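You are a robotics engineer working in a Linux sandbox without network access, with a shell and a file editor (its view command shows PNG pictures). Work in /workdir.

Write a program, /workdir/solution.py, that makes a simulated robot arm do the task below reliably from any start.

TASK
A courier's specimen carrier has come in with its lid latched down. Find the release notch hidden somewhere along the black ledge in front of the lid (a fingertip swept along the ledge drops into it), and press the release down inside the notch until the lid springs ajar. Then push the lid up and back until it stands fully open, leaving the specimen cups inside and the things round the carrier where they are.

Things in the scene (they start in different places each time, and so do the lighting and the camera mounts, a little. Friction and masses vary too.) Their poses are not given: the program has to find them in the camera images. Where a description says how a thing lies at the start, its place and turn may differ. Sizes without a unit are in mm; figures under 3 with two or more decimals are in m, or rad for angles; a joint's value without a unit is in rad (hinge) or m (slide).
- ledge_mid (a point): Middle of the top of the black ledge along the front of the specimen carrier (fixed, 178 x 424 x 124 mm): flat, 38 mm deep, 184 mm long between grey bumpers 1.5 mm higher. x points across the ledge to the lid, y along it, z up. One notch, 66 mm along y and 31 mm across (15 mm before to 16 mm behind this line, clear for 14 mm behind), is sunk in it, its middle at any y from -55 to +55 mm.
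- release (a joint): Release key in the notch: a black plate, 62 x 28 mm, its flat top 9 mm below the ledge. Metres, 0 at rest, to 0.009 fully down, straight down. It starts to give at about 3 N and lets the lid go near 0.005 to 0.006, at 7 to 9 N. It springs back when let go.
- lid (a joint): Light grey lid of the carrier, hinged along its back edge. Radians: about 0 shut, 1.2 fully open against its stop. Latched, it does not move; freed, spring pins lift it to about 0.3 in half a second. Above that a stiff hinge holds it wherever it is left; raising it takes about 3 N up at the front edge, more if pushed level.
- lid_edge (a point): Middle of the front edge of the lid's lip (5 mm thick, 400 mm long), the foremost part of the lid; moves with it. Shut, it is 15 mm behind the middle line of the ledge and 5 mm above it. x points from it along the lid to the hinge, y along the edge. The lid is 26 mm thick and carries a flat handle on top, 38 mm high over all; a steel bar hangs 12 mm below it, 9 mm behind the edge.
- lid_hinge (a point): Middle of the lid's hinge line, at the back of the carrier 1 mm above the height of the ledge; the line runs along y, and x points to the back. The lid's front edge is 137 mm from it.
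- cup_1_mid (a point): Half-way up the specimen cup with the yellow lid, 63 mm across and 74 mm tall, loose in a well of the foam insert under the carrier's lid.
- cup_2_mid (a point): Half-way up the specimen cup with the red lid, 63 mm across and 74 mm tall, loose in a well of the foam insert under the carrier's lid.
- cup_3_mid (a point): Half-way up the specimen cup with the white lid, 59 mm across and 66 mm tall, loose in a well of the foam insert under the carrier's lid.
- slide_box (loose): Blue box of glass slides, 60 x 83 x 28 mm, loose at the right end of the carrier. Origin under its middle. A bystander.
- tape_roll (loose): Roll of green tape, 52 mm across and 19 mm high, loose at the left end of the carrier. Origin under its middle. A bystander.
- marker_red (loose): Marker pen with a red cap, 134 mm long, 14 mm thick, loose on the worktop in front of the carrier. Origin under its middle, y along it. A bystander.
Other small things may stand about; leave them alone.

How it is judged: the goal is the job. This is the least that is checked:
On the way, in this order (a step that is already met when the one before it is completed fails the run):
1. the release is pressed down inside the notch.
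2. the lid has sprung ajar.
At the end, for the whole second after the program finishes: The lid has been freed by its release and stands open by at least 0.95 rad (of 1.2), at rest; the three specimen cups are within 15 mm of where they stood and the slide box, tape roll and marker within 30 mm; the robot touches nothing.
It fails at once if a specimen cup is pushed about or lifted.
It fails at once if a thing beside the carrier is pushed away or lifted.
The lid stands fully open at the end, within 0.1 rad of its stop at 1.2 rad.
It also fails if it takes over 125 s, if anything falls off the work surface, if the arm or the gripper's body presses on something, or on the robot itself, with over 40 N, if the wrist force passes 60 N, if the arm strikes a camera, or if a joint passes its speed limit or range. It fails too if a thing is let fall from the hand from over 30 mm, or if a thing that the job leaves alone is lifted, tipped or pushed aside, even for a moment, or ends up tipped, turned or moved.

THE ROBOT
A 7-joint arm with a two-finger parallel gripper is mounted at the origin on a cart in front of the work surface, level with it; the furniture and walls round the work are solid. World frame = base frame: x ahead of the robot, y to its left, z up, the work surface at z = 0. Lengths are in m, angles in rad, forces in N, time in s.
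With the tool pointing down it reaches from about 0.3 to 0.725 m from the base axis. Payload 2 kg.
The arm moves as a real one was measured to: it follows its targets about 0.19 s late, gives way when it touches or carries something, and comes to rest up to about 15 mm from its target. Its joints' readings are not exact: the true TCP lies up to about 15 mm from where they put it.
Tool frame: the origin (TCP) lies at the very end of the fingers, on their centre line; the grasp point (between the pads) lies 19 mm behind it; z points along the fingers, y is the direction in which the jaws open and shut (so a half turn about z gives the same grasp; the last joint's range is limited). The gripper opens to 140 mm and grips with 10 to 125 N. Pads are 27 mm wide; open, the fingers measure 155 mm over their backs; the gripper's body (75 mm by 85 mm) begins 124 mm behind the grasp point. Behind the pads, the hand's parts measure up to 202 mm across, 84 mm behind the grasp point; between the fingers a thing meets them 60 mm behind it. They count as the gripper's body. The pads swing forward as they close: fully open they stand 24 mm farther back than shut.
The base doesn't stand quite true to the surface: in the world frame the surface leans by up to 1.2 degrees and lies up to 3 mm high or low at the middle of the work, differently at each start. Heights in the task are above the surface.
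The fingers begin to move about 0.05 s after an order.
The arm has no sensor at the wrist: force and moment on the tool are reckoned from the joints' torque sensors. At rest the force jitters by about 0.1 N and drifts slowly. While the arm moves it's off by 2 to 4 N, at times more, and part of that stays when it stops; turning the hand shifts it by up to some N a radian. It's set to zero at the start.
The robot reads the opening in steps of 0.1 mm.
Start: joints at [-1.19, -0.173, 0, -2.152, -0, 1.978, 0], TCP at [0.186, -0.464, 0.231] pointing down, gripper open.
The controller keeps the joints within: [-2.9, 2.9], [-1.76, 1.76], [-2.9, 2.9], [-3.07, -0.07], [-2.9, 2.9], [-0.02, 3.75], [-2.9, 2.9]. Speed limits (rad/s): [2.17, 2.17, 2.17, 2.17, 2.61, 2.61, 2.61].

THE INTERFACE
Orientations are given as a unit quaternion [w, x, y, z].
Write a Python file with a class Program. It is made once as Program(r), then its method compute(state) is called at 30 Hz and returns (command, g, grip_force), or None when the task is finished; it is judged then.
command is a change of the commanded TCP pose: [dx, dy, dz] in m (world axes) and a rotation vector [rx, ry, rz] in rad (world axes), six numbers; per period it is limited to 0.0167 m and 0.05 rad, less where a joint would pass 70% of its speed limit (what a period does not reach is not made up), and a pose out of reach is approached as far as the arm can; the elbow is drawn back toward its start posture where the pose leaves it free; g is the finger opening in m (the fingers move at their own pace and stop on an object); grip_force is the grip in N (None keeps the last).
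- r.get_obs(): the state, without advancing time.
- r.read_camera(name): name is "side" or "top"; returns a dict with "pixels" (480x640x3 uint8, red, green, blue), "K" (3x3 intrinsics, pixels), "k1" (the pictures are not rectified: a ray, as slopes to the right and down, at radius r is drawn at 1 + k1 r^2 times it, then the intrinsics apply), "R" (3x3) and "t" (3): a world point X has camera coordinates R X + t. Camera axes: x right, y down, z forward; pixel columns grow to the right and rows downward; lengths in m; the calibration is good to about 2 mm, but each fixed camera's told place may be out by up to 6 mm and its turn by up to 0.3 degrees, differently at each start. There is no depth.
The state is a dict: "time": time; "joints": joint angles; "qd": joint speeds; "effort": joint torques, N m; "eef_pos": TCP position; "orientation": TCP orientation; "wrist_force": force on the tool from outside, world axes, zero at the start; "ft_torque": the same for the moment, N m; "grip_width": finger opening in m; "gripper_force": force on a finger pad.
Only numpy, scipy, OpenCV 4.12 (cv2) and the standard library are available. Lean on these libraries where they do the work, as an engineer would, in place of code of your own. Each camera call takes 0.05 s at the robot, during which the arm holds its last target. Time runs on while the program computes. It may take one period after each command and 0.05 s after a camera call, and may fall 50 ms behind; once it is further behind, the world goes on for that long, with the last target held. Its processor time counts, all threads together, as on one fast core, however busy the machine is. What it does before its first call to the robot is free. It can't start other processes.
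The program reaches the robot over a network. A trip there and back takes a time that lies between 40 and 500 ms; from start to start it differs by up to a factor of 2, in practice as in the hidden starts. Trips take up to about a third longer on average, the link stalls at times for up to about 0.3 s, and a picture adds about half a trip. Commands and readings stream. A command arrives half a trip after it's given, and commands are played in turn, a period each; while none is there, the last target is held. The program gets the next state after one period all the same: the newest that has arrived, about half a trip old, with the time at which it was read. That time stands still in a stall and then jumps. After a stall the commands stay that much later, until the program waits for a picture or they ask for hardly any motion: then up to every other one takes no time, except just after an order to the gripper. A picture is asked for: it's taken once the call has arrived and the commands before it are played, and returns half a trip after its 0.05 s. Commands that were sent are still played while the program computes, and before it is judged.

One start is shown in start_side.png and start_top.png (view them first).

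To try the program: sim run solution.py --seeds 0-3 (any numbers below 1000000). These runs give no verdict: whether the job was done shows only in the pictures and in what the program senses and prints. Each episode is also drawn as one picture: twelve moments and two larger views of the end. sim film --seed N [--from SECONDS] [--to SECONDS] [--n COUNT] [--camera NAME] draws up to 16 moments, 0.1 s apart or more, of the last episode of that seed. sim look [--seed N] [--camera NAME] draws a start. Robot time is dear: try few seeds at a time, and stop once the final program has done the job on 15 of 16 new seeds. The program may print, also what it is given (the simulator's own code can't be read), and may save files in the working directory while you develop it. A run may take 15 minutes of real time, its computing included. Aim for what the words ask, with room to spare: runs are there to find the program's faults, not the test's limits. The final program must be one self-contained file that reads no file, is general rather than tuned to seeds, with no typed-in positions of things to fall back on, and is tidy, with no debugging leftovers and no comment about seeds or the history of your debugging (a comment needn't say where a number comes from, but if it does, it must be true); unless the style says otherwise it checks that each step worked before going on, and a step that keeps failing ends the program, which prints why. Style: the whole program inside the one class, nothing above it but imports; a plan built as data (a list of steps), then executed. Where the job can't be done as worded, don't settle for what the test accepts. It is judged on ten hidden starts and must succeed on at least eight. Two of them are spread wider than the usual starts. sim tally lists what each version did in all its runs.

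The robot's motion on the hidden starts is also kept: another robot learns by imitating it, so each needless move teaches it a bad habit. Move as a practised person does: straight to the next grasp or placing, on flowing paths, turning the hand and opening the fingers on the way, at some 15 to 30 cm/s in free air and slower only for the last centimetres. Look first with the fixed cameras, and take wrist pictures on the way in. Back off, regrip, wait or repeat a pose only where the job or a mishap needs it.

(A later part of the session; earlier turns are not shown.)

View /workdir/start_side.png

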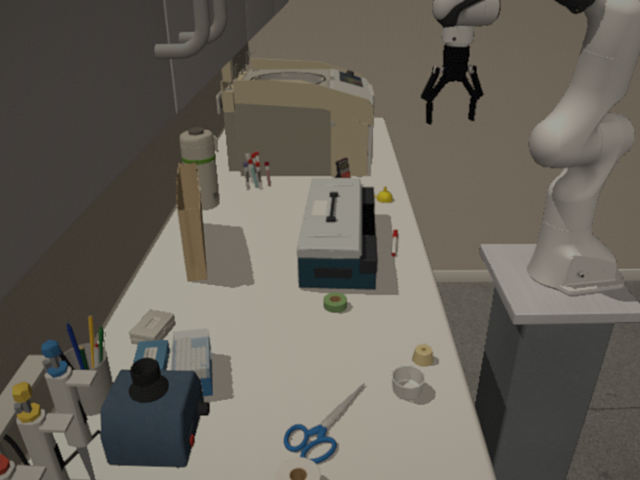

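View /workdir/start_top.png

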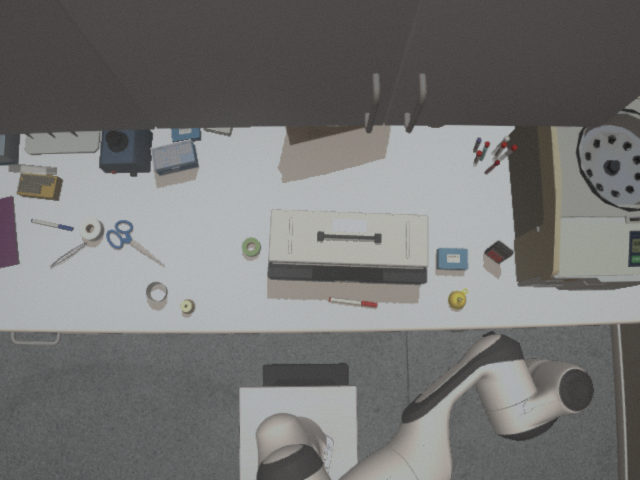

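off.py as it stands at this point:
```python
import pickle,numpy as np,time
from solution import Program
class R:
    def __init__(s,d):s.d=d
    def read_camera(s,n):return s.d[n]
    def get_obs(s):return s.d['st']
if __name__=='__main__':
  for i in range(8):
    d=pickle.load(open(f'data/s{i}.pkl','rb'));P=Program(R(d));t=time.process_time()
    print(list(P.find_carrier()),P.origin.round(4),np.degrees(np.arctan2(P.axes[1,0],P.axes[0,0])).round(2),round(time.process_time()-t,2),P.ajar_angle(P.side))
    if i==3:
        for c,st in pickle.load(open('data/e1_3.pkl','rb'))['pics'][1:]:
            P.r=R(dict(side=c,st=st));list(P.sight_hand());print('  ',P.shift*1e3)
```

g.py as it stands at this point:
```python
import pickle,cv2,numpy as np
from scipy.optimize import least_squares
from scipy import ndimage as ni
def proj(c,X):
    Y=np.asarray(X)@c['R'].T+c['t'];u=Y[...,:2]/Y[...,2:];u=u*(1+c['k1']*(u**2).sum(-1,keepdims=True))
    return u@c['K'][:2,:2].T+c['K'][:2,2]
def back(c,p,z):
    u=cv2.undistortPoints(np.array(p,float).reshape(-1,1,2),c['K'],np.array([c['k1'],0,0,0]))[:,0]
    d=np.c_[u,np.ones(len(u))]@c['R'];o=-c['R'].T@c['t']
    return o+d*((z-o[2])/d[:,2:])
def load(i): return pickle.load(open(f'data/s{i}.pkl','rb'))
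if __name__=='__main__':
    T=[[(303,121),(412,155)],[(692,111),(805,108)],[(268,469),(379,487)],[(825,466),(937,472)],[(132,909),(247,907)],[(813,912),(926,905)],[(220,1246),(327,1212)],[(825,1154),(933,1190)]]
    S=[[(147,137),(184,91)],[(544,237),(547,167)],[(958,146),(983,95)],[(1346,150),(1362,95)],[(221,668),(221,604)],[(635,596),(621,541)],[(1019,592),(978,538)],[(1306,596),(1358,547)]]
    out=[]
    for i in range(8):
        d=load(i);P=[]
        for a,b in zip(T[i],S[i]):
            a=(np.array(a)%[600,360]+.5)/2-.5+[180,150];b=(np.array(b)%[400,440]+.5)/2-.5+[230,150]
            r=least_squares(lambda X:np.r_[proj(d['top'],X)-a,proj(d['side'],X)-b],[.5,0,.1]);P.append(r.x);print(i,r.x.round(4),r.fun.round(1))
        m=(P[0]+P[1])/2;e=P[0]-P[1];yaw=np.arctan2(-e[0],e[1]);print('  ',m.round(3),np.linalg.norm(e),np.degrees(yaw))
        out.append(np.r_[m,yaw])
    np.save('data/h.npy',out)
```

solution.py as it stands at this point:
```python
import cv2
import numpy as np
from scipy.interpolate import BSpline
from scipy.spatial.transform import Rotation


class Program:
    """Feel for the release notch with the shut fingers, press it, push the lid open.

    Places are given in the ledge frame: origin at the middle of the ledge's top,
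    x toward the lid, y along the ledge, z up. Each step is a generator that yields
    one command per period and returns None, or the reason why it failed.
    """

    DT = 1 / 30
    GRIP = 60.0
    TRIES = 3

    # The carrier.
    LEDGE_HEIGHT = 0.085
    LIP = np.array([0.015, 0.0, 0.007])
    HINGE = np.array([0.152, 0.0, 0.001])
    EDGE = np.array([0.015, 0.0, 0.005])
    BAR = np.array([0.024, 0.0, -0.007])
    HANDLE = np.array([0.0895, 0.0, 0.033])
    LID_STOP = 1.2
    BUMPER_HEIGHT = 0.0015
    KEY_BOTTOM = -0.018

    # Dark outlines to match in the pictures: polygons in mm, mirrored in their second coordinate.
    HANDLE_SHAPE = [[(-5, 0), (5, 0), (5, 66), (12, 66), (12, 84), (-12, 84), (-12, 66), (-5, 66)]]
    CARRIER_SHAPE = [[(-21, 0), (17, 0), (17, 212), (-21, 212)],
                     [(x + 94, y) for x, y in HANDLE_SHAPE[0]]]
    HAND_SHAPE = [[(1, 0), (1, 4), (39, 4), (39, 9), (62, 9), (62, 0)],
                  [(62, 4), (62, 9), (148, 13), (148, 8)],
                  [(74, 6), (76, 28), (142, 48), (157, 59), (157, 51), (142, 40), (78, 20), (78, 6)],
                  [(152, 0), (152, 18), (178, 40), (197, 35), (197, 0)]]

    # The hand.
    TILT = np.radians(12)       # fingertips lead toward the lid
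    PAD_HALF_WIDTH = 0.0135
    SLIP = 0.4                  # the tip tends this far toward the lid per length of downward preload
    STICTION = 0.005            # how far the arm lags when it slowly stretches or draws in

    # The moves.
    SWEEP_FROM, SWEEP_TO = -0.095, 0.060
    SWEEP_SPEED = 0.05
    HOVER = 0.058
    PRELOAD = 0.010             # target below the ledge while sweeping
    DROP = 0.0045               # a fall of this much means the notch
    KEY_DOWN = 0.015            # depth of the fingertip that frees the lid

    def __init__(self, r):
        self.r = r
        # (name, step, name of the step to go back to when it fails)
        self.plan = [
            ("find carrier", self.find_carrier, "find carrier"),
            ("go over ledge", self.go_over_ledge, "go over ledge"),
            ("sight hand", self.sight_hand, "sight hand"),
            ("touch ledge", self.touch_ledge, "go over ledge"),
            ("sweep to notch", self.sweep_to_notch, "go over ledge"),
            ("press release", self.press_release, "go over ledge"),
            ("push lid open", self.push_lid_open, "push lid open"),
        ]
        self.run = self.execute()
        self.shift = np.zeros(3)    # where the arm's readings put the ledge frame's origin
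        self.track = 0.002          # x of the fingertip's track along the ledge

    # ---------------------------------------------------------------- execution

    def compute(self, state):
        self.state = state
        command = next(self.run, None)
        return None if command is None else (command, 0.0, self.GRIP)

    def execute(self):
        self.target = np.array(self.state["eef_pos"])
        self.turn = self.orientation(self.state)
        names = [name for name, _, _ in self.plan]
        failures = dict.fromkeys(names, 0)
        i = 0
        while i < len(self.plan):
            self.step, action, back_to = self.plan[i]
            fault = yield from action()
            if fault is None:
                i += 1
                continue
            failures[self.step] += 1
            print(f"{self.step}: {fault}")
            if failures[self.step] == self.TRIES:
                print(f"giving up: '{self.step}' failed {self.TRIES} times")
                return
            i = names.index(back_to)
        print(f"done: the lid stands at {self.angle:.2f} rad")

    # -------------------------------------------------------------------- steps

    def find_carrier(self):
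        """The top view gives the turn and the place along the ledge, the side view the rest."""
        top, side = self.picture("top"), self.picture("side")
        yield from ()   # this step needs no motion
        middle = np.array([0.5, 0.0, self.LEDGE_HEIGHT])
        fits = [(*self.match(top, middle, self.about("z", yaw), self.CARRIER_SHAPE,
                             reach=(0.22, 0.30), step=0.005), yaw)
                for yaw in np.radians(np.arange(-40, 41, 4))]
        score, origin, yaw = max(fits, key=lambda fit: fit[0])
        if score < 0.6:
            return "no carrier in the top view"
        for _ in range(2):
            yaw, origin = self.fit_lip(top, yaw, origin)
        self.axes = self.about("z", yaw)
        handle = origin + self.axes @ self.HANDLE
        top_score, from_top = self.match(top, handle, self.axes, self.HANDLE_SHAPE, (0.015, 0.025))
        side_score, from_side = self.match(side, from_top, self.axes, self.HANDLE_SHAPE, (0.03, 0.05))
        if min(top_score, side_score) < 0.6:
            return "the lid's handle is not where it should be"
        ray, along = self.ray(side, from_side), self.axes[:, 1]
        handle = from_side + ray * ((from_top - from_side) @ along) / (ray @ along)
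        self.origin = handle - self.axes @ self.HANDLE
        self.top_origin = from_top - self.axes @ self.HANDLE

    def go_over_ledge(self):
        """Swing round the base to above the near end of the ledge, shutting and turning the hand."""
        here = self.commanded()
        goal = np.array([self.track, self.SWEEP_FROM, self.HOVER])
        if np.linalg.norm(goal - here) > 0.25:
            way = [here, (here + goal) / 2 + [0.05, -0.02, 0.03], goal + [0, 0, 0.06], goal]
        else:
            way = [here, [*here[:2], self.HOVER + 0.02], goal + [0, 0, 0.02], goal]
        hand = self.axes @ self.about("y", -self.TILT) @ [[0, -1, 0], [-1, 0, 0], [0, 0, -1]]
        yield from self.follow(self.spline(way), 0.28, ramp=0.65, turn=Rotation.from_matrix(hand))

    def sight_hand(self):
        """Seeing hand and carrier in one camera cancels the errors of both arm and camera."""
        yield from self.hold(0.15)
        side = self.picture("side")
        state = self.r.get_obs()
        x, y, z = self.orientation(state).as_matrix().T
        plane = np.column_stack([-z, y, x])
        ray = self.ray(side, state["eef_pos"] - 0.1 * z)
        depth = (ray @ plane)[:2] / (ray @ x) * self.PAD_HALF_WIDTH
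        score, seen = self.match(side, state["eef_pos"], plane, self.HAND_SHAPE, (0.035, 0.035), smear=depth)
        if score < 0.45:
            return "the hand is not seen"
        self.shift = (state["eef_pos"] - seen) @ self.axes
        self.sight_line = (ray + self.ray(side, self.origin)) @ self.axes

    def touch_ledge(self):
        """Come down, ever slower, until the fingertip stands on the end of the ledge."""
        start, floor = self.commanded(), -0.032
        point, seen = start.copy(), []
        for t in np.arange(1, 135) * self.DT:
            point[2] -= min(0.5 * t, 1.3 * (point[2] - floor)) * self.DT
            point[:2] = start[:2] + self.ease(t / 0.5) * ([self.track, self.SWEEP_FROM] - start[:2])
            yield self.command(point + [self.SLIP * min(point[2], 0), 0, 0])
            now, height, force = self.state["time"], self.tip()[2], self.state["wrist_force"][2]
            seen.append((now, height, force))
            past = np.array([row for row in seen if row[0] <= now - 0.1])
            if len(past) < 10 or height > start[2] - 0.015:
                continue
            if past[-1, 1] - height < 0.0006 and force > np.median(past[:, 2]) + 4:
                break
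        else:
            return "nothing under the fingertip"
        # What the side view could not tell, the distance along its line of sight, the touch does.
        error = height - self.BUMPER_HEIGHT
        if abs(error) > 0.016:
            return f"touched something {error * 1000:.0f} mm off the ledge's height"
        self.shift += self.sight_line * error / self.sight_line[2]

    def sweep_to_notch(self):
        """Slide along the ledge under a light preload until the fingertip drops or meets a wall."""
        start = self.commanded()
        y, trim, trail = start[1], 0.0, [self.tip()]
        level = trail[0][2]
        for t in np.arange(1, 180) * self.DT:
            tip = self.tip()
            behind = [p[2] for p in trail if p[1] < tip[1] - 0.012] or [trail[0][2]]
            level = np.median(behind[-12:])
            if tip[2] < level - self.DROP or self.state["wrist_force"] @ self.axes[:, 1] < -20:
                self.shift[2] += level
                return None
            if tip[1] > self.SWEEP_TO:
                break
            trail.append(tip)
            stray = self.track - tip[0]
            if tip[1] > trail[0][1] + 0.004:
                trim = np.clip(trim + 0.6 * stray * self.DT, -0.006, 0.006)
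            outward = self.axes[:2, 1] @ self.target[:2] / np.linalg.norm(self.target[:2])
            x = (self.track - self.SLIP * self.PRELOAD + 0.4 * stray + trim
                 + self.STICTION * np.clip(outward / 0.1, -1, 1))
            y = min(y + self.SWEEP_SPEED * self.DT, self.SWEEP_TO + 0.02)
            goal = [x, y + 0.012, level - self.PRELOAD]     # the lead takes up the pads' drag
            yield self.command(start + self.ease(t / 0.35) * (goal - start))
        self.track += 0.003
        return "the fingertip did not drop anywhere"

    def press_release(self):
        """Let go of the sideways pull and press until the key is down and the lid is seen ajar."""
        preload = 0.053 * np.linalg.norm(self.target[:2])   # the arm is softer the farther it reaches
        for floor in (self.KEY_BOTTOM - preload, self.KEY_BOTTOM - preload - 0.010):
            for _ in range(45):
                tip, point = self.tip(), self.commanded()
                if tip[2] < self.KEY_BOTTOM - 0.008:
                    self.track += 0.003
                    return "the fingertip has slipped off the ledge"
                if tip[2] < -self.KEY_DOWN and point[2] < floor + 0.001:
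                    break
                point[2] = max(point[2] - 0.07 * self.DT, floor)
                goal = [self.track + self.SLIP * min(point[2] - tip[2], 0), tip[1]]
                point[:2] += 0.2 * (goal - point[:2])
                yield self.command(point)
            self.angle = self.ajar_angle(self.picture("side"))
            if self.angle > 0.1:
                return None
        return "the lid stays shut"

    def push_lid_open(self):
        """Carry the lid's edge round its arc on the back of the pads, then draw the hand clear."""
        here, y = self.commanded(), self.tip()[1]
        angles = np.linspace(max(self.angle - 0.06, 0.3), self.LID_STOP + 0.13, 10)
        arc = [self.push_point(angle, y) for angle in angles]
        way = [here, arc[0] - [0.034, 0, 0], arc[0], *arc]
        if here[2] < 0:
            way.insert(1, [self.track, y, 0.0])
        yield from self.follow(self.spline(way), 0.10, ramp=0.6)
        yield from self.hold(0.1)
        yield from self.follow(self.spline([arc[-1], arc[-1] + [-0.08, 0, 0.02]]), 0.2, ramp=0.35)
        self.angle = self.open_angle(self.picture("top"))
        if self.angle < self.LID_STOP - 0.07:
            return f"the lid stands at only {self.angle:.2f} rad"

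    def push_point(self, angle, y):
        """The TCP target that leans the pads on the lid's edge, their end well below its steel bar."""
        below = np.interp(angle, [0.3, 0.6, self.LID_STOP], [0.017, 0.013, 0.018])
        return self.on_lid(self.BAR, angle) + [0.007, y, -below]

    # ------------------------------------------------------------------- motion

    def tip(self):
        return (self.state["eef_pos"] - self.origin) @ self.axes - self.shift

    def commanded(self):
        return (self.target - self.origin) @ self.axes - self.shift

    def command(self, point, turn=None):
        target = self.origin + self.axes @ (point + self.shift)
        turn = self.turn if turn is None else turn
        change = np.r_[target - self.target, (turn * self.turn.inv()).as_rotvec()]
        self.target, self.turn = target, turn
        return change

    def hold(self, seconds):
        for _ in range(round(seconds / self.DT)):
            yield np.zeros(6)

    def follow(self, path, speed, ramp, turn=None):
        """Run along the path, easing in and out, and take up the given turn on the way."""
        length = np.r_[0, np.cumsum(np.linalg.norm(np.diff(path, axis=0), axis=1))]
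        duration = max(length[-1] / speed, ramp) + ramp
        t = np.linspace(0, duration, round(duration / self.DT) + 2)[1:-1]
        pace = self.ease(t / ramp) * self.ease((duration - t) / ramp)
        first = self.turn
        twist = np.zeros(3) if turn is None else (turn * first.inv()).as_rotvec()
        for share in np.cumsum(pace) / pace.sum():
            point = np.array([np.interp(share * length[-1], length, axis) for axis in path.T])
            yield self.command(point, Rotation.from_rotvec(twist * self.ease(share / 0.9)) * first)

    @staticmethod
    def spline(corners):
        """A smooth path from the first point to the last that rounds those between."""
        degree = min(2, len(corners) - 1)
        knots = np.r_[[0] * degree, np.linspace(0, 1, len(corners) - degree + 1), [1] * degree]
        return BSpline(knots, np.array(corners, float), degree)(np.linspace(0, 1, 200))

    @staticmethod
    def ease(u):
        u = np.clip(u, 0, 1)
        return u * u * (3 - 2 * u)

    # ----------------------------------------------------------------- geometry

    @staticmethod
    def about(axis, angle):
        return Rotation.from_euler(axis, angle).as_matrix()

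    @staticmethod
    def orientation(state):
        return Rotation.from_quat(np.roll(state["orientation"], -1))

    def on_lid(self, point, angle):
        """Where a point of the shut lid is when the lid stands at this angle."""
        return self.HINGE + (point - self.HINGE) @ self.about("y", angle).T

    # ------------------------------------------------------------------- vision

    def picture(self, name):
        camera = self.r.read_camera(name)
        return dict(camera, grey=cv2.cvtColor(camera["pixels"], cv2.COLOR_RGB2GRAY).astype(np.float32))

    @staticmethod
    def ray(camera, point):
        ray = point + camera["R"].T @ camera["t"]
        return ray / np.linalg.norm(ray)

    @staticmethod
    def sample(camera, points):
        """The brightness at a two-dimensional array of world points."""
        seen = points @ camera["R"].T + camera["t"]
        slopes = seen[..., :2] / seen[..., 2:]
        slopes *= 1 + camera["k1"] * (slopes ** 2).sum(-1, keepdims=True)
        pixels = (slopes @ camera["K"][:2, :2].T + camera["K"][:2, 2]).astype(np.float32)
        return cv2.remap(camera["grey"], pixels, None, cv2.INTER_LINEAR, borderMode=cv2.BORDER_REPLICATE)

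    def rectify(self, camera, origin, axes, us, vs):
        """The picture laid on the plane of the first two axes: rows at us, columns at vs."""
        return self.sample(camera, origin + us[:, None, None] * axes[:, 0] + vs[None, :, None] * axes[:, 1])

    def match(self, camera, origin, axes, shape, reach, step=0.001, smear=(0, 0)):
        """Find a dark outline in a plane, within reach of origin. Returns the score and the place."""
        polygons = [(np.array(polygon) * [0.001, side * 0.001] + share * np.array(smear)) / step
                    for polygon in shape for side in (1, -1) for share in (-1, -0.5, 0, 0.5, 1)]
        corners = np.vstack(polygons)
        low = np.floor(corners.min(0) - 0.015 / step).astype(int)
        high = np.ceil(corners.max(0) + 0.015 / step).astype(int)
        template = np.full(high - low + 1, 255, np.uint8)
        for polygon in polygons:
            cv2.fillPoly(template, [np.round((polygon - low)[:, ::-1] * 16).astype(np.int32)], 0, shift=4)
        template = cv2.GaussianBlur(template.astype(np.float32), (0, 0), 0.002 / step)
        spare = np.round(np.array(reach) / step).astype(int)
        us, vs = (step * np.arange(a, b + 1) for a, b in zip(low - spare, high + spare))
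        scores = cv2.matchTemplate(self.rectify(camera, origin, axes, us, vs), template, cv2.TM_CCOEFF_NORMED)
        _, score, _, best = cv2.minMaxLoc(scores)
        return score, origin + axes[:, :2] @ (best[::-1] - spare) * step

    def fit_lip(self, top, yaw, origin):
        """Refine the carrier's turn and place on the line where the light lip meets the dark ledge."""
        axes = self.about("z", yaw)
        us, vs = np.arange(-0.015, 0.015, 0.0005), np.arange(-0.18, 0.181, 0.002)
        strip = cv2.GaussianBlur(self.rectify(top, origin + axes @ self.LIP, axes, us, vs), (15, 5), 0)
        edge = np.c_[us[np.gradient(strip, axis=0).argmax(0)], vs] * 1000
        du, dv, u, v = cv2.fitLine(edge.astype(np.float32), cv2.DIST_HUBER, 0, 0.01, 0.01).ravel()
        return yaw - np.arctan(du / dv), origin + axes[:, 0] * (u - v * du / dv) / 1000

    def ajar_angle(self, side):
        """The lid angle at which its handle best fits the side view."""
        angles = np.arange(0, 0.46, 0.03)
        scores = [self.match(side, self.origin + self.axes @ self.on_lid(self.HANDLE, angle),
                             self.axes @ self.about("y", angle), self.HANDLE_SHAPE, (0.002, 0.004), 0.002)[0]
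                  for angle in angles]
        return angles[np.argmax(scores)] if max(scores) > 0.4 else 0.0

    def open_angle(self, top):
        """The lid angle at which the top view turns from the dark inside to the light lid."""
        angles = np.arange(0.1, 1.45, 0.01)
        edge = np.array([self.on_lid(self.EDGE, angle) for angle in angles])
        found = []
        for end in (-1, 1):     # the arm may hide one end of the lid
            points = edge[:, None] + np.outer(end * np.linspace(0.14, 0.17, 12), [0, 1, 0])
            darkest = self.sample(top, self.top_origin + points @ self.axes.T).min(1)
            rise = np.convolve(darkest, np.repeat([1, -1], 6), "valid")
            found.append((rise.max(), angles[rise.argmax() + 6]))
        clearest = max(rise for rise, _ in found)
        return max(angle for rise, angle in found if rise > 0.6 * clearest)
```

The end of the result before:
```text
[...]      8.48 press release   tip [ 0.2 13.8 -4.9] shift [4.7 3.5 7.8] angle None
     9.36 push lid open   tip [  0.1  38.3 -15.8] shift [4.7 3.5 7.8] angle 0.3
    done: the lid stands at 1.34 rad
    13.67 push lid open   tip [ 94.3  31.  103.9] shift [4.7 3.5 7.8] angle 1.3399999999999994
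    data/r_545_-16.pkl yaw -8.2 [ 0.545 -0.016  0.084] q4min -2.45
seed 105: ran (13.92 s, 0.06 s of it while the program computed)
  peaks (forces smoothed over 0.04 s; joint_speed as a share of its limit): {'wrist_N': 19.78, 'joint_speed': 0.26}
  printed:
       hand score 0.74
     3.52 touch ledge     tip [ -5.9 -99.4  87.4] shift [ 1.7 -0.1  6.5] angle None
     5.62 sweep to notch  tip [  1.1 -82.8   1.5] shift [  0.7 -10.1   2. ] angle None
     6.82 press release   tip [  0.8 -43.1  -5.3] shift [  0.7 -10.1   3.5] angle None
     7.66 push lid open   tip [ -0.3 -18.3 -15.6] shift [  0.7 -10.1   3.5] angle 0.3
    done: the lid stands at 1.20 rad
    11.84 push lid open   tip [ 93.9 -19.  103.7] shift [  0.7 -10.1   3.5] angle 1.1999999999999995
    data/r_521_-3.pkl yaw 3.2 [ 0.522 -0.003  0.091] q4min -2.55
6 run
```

```bash
cd /workdir; cat > an.py <<'E'
import glob,sys
from off import *
import cv2
from g import proj
np.set_printoptions(precision=1,suppress=True,linewidth=200)
ims=[]
for f in sorted(glob.glob('data/r_*')+glob.glob('old/r_*'),key=__import__('os').path.getmtime):
    d=pickle.load(open(f,'rb'));P=Program(R(dict(top=d['pics'][0][2],side=d['pics'][1][2])));list(P.find_carrier())
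    T=np.array([l[2] for l in d['log'] if l[0][:2]=='sw'])*1e3
    k=np.argmax(T[:,2]<0.75);pu=np.array([l[2] for l in d['log'] if l[0][:2]=='pu'])*1e3;e=pu[-15]
    tp=[p for p in d['pics'] if p[0]=='top'][-1];P.r=R(dict(top=tp[2]));top=P.picture('top')
    print(f,'yaw %5.1f'%np.degrees(np.arctan2(P.axes[1,0],P.axes[0,0])),'shift',d['shift']*1e3,'step y %.0f'%T[k,1],'x %.1f..%.1f'%(T[10:,0].min(),T[:,0].max()),'end err %.1f'%(e[0]-89.4-(110-e[2])*.21),'open %.2f'%P.open_angle(top))
    if f.startswith('data'):
        angles=np.arange(.6,1.6,.005);edge=np.array([P.on_lid(P.EDGE,a) for a in angles])
        im=P.sample(top,P.top_origin+(edge[:,None]+np.outer(np.linspace(.25,-.25,500),[0,1,0]))@P.axes.T)[::-1].astype('uint8').copy();im[79,::6]=255;im[79,3::6]=0;ims.append(im)
while len(ims)%2: ims.append(ims[0]*0)
cv2.imwrite('z1.png',cv2.resize(np.vstack([np.hstack(ims[i:i+2]) for i in range(0,len(ims),2)]),None,fx=1.5,fy=1.5))
E
python an.py
```

View /workdir/z1.png

```text
old/r_519_-44.pkl yaw  -4.1 shift [1.6 7.9 4.5] step y -80 x 0.4..6.9 end err 0.4 open 1.18
old/r_466_-79.pkl yaw  19.3 shift [ 6.   8.2 11.9] step y -87 x -1.7..2.7 end err -1.5 open 1.20
old/r_424_-41.pkl yaw   2.9 shift [1.9 0.8 7.6] step y -80 x 0.7..4.1 end err -0.0 open 1.19
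old/r_545_-39.pkl yaw -20.0 shift [-0.1 -0.3  8.7] step y 25 x -1.3..5.0 end err 3.2 open 1.26
old/r_502_-109.pkl yaw -17.5 shift [-0.2  5.9 17.6] step y -82 x 0.1..3.8 end err 4.4 open 1.19
old/r_514_120.pkl yaw   0.4 shift [3.2 1.2 5.9] step y -85 x 0.2..3.3 end err 3.7 open 1.21
old/r_516_-90.pkl yaw -11.4 shift [-6.7  2.4 18.7] step y -83 x 1.0..6.3 end err 1.8 open 1.19
old/r_450_62.pkl yaw  -0.0 shift [ 0.2  8.2 13.1] step y -81 x 0.8..5.8 end err 1.6 open 1.20
data/r_510_-160.pkl yaw  20.9 shift [ -3.5 -11.7   4.8] step y -70 x 1.1..3.6 end err -0.1 open 1.19
data/r_415_-106.pkl yaw -11.6 shift [-0.6 -7.7 -2.8] step y -73 x 0.2..5.1 end err 3.0 open 1.20
data/r_492_-83.pkl yaw  21.2 shift [0.5 1.2 3.6] step y -81 x 0.8..3.0 end err -1.2 open 1.18
data/r_520_-12.pkl yaw -22.7 shift [-10.7  23.1  18.7] step y -91 x 1.0..8.6 end err 7.1 open 1.20
data/r_545_-16.pkl yaw  -8.2 shift [4.7 3.5 7.8] step y -77 x 0.8..3.6 end err 4.6 open 1.34
data/r_521_-3.pkl yaw   3.2 shift [  0.7 -10.1   3.5] step y -51 x 1.1..4.5 end err 3.3 open 1.20
```

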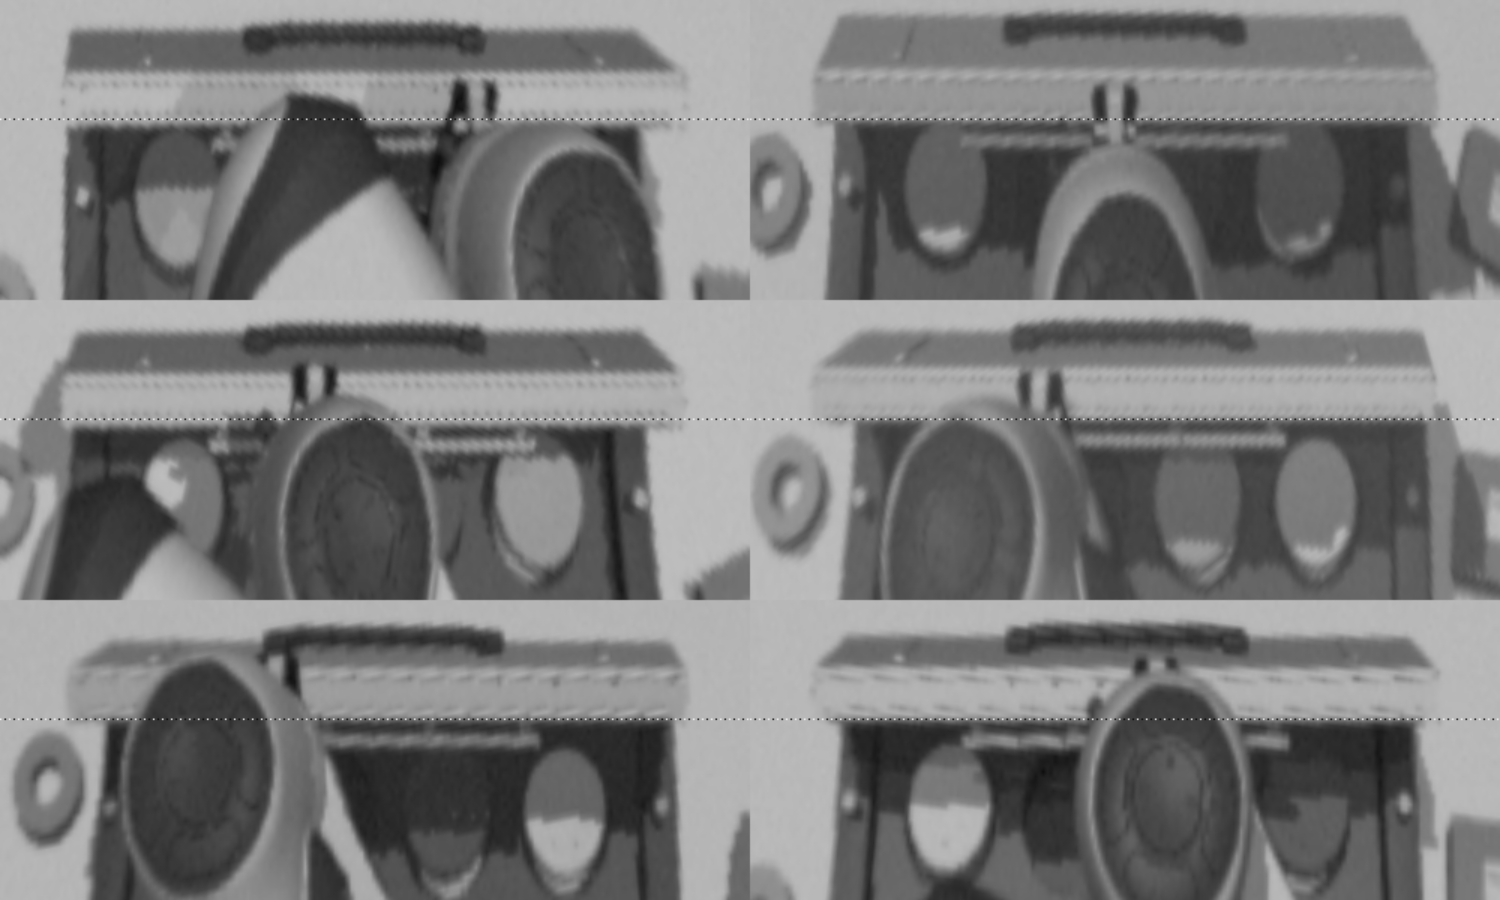

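```bash
cd /workdir; python - <<'E'
s=open('solution.py').read()
def rep(a,b):
    global s
    assert s.count(a)==1,a
    s=s.replace(a,b)
i=s.index("        found = []\n")
s=s[:i]+'''        points = edge[:, None] + np.outer(np.linspace(-0.18, 0.18, 150), [0, 1, 0])
        brightness = self.sample(top, self.top_origin + points @ self.axes.T).mean(1)
        rise = np.convolve(brightness, np.repeat([1, -1], 4), "valid")
        return angles[rise.argmax() + 4]
'''
rep("""        # What the side view could not tell, the distance along its line of sight, the touch does.
""","")
rep("abs(error) > 0.016","abs(error) > 0.019")
rep("""        self.shift += self.sight_line * error / self.sight_line[2]
""","""        # About half of the error in height comes from misjudging the distance along the line of sight.
        self.shift += error * self.sight_line / self.sight_line[2] * [0.5, 0.5, 1]
""")
s=s.replace("self.step, action","name, action").replace("self.step","name").replace("names = [name for name, _, _ in self.plan]","names = [step[0] for step in self.plan]")
open('solution.py','w').write(s)
E
python an.py | awk '{print $1,$NF}'; python - <<'E'
import os;os.chdir('/workdir');import sys;sys.path.insert(0,'.')
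from off import *
d=pickle.load(open('old/r_450_62.pkl','rb'));P=Program(R(dict(top=d['pics'][0][2],side=d['pics'][1][2])));list(P.find_carrier())
for p in d['pics']:
    if p[0]=='top': P.r=R(dict(top=p[2]));print(p[1],P.open_angle(P.picture('top')))
E
sim run solution.py --seeds 200-207
```

```text
old/r_519_-44.pkl 1.18
old/r_466_-79.pkl 1.20
old/r_424_-41.pkl 1.19
old/r_545_-39.pkl 1.19
old/r_502_-109.pkl 1.20
old/r_514_120.pkl 1.21
old/r_516_-90.pkl 1.19
old/r_450_62.pkl 1.20
data/r_510_-160.pkl 1.19
data/r_415_-106.pkl 1.20
data/r_492_-83.pkl 1.18
data/r_520_-12.pkl 1.20
data/r_545_-16.pkl 1.20
data/r_521_-3.pkl 1.20
find carrier 1.0099999999999996
push lid open 1.0599999999999996
push lid open 1.1999999999999995
seed 200: ran (15.62 s, 0.07 s of it while the program computed)
  peaks (forces smoothed over 0.04 s; joint_speed as a share of its limit): {'wrist_N': 21.49, 'joint_speed': 0.31}
  printed:
    done: the lid stands at 1.18 rad
seed 201: ran (15.52 s)
  peaks (forces smoothed over 0.04 s; joint_speed as a share of its limit): {'wrist_N': 24.39, 'joint_speed': 0.21}
  printed:
    done: the lid stands at 1.19 rad
seed 202: ran (13.22 s)
  peaks (forces smoothed over 0.04 s; joint_speed as a share of its limit): {'wrist_N': 21.48, 'joint_speed': 0.29}
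  printed:
    done: the lid stands at 1.20 rad
seed 203: ran (15.86 s)
  peaks (forces smoothed over 0.04 s; joint_speed as a share of its limit): {'wrist_N': 17.86, 'joint_speed': 0.43}
  printed:
    done: the lid stands at 1.18 rad
seed 204: ran (13.68 s)
  peaks (forces smoothed over 0.04 s; joint_speed as a share of its limit): {'wrist_N': 22.52, 'joint_speed': 0.36}
  printed:
    done: the lid stands at 1.18 rad
seed 205: ran (13.87 s)
  peaks (forces smoothed over 0.04 s; joint_speed as a share of its limit): {'wrist_N': 21.14, 'joint_speed': 0.29}
  printed:
    done: the lid stands at 1.17 rad
seed 206: ran (12.66 s)
  peaks (forces smoothed over 0.04 s; joint_speed as a share of its limit): {'wrist_N': 20.7, 'joint_speed': 0.45}
  printed:
    done: the lid stands at 1.20 rad
seed 207: ran (13.42 s)
  peaks (forces smoothed over 0.04 s; joint_speed as a share of its limit): {'wrist_N': 22.94, 'joint_speed': 0.35}
  printed:
    done: the lid stands at 1.22 rad
seed 200 drawn, picture: /workdir/pics/film_31_200.png
seed 201 drawn, picture: /workdir/pics/film_31_201.png
seed 202 drawn, picture: /workdir/pics/film_31_202.png
seed 203 drawn, picture: /workdir/pics/film_31_203.png
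seed 204 drawn, picture: /workdir/pics/film_31_204.png
seed 205 drawn, picture: /workdir/pics/film_31_205.png
seed 206 drawn, picture: /workdir/pics/film_31_206.png
seed 207 drawn, picture: /workdir/pics/film_31_207.png
8 run
```

```bash
cd /workdir; sim run solution.py --seeds 208-215 | grep -v drawn; python - <<'E'
import cv2,glob,numpy as np
for k,rng in enumerate((range(200,208),range(208,216))):
    T=[]
    for s in rng:
        im=cv2.imread(sorted(glob.glob(f'pics/film_*_{s}.png'))[-1])
        a=cv2.resize(im[60:190,95:215],(240,260),interpolation=cv2.INTER_CUBIC);b=im[795:1055,790:1030];c=im[770:1030,130:470]
        t=np.hstack([a,b,c]).copy();cv2.putText(t,str(s),(5,20),0,.7,(0,0,255),2);T.append(t)
    cv2.imwrite(f'z{k+1}.png',np.vstack([np.hstack(T[i:i+2]) for i in range(0,8,2)]))
E
```

View /workdir/z1.png

View /workdir/z2.png

```text
seed 208: ran (14.73 s)
  peaks (forces smoothed over 0.04 s; joint_speed as a share of its limit): {'wrist_N': 20.74, 'joint_speed': 0.35}
  printed:
    done: the lid stands at 1.19 rad
seed 209: ran (15.17 s)
  peaks (forces smoothed over 0.04 s; joint_speed as a share of its limit): {'wrist_N': 24.14, 'joint_speed': 0.45}
  printed:
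    done: the lid stands at 1.20 rad
seed 210: ran (13.86 s, 0.05 s of it while the program computed)
  peaks (forces smoothed over 0.04 s; joint_speed as a share of its limit): {'wrist_N': 21.16, 'joint_speed': 0.19}
  printed:
    done: the lid stands at 1.19 rad
seed 211: ran (16.11 s)
  peaks (forces smoothed over 0.04 s; joint_speed as a share of its limit): {'wrist_N': 19.59, 'joint_speed': 0.23}
  printed:
    done: the lid stands at 1.19 rad
seed 212: ran (13.22 s)
  peaks (forces smoothed over 0.04 s; joint_speed as a share of its limit): {'wrist_N': 20.25, 'joint_speed': 0.42}
  printed:
    done: the lid stands at 1.18 rad
seed 213: ran (15.46 s)
  peaks (forces smoothed over 0.04 s; joint_speed as a share of its limit): {'wrist_N': 18.41, 'joint_speed': 0.26}
  printed:
    done: the lid stands at 1.19 rad
seed 214: ran (15.25 s)
  peaks (forces smoothed over 0.04 s; joint_speed as a share of its limit): {'wrist_N': 24.97, 'joint_speed': 0.25}
  printed:
    done: the lid stands at 1.18 rad
seed 215: ran (13.8 s)
  peaks (forces smoothed over 0.04 s; joint_speed as a share of its limit): {'wrist_N': 23.55, 'joint_speed': 0.27}
  printed:
    done: the lid stands at 1.22 rad
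8 run
```

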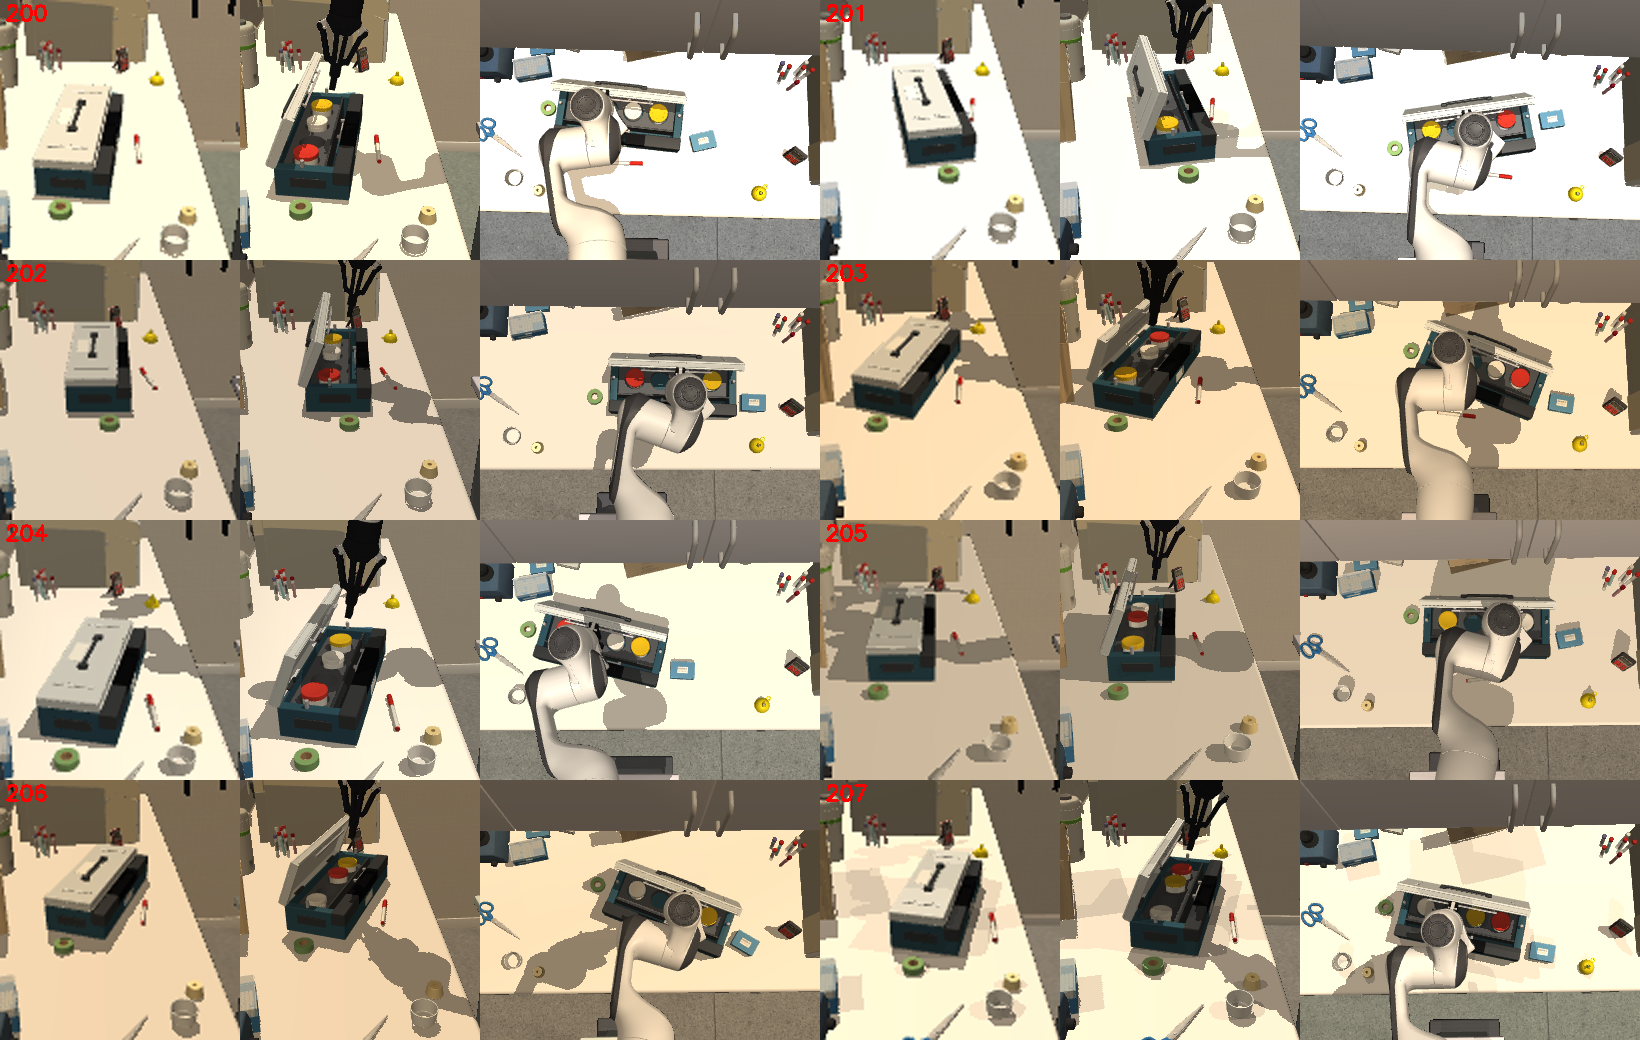

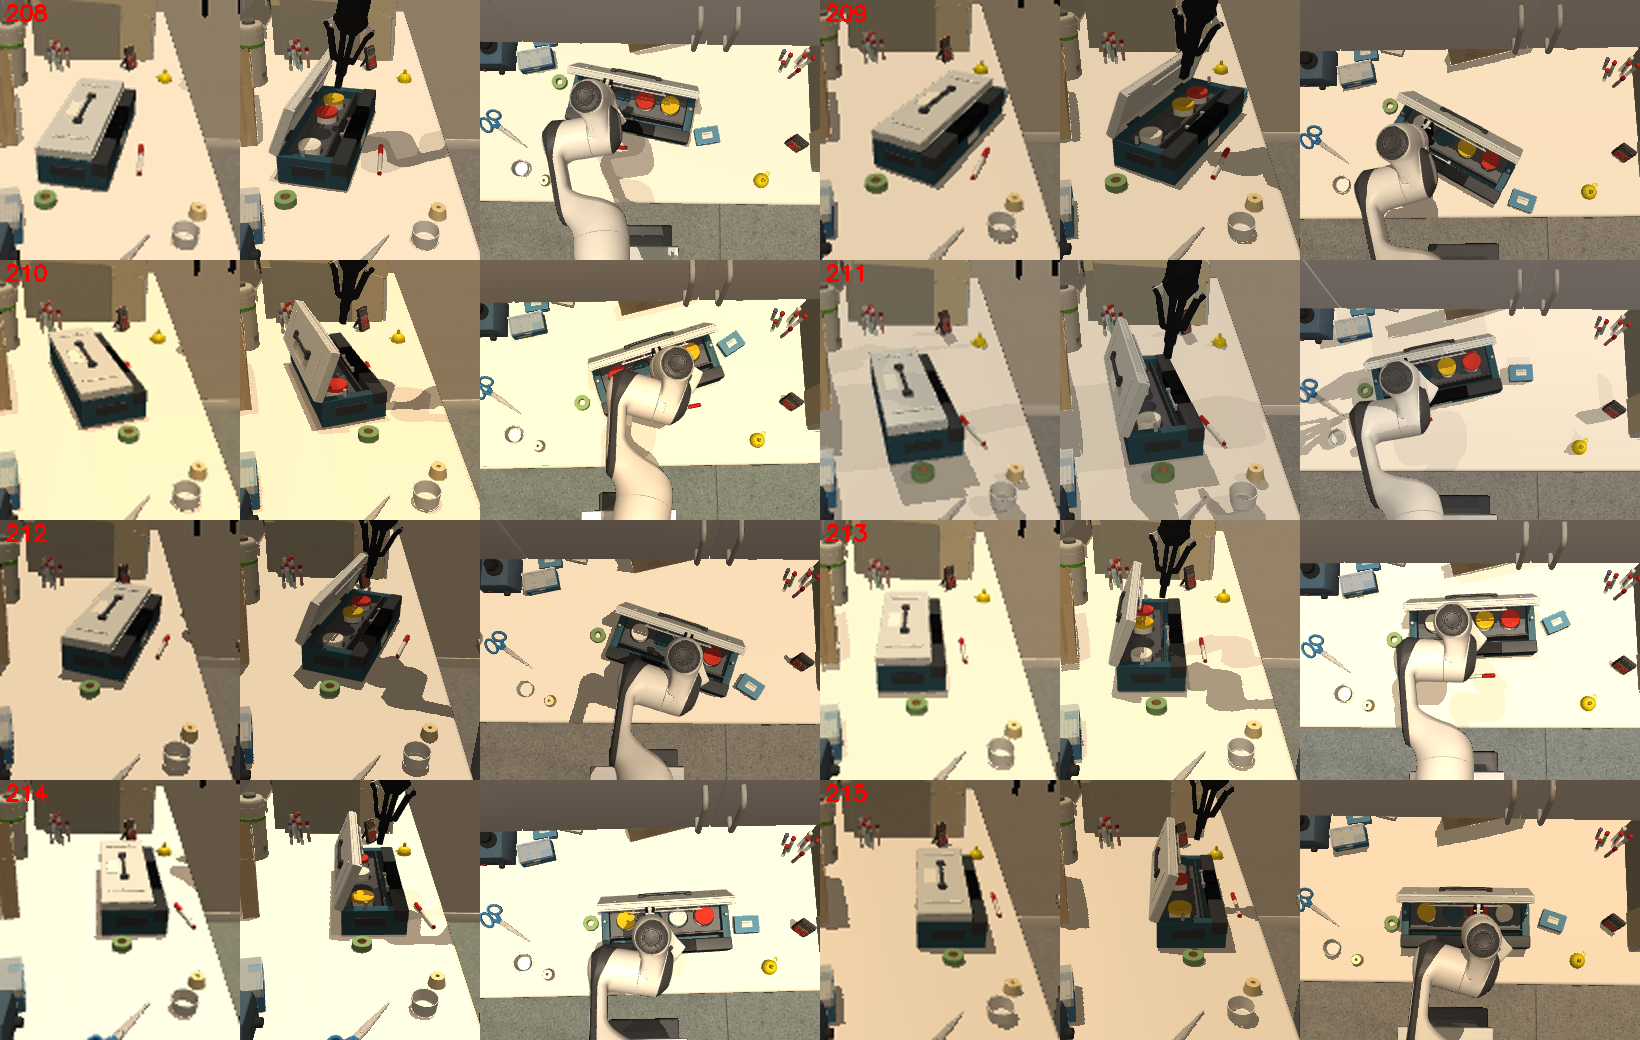

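```bash
cd /workdir; sim tally; python -m pyflakes solution.py 2>&1 | head; sed -n 66,95p solution.py; tail -12 solution.py
```

```text
version 1, cap.py: 8 runs, on seeds 0-7; peak wrist force 0 N, highest fall 0 mm, largest shift of a thing to be left alone 0 mm
version 2, e1.py: 1 runs, on seeds 3; peak wrist force 30 N, highest fall 0 mm, largest shift of a thing to be left alone 0 mm
version 3, dev.py: 1 runs, on seeds 3; peak wrist force 17 N, highest fall 0 mm, largest shift of a thing to be left alone 0 mm
version 4, dev.py: 3 runs, on seeds 5-7; peak wrist force 34 N, highest fall 0 mm, largest shift of a thing to be left alone 0 mm
version 5, dev.py: 3 runs, on seeds 0-2; peak wrist force 22 N, highest fall 0 mm, largest shift of a thing to be left alone 0 mm
version 6, fault.py: 1 runs, on seeds 4; peak wrist force 24 N, highest fall 0 mm, largest shift of a thing to be left alone 0 mm
version 7, dev.py: 6 runs, on seeds 100-105; peak wrist force 27 N, highest fall 0 mm, largest shift of a thing to be left alone 0 mm
version 8, solution.py as it stands: 16 runs, on seeds 200-215; peak wrist force 25 N, highest fall 0 mm, largest shift of a thing to be left alone 0 mm
        self.shift = np.zeros(3)    # where the arm's readings put the ledge frame's origin
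        self.track = 0.002          # x of the fingertip's track along the ledge

    # ---------------------------------------------------------------- execution

    def compute(self, state):
        self.state = state
        command = next(self.run, None)
        return None if command is None else (command, 0.0, self.GRIP)

    def execute(self):
        self.target = np.array(self.state["eef_pos"])
        self.turn = self.orientation(self.state)
        names = [step[0] for step in self.plan]
        failures = dict.fromkeys(names, 0)
        i = 0
        while i < len(self.plan):
            name, action, back_to = self.plan[i]
            fault = yield from action()
            if fault is None:
                i += 1
                continue
            failures[name] += 1
            print(f"{name}: {fault}")
            if failures[name] == self.TRIES:
                print(f"giving up: '{name}' failed {self.TRIES} times")
                return
            i = names.index(back_to)
        print(f"done: the lid stands at {self.angle:.2f} rad")

                             self.axes @ self.about("y", angle), self.HANDLE_SHAPE, (0.002, 0.004), 0.002)[0]
                  for angle in angles]
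        return angles[np.argmax(scores)] if max(scores) > 0.4 else 0.0

    def open_angle(self, top):
        """The lid angle at which the top view turns from the dark inside to the light lid."""
        angles = np.arange(0.1, 1.45, 0.01)
        edge = np.array([self.on_lid(self.EDGE, angle) for angle in angles])
        points = edge[:, None] + np.outer(np.linspace(-0.18, 0.18, 150), [0, 1, 0])
        brightness = self.sample(top, self.top_origin + points @ self.axes.T).mean(1)
        rise = np.convolve(brightness, np.repeat([1, -1], 4), "valid")
        return angles[rise.argmax() + 4]
```

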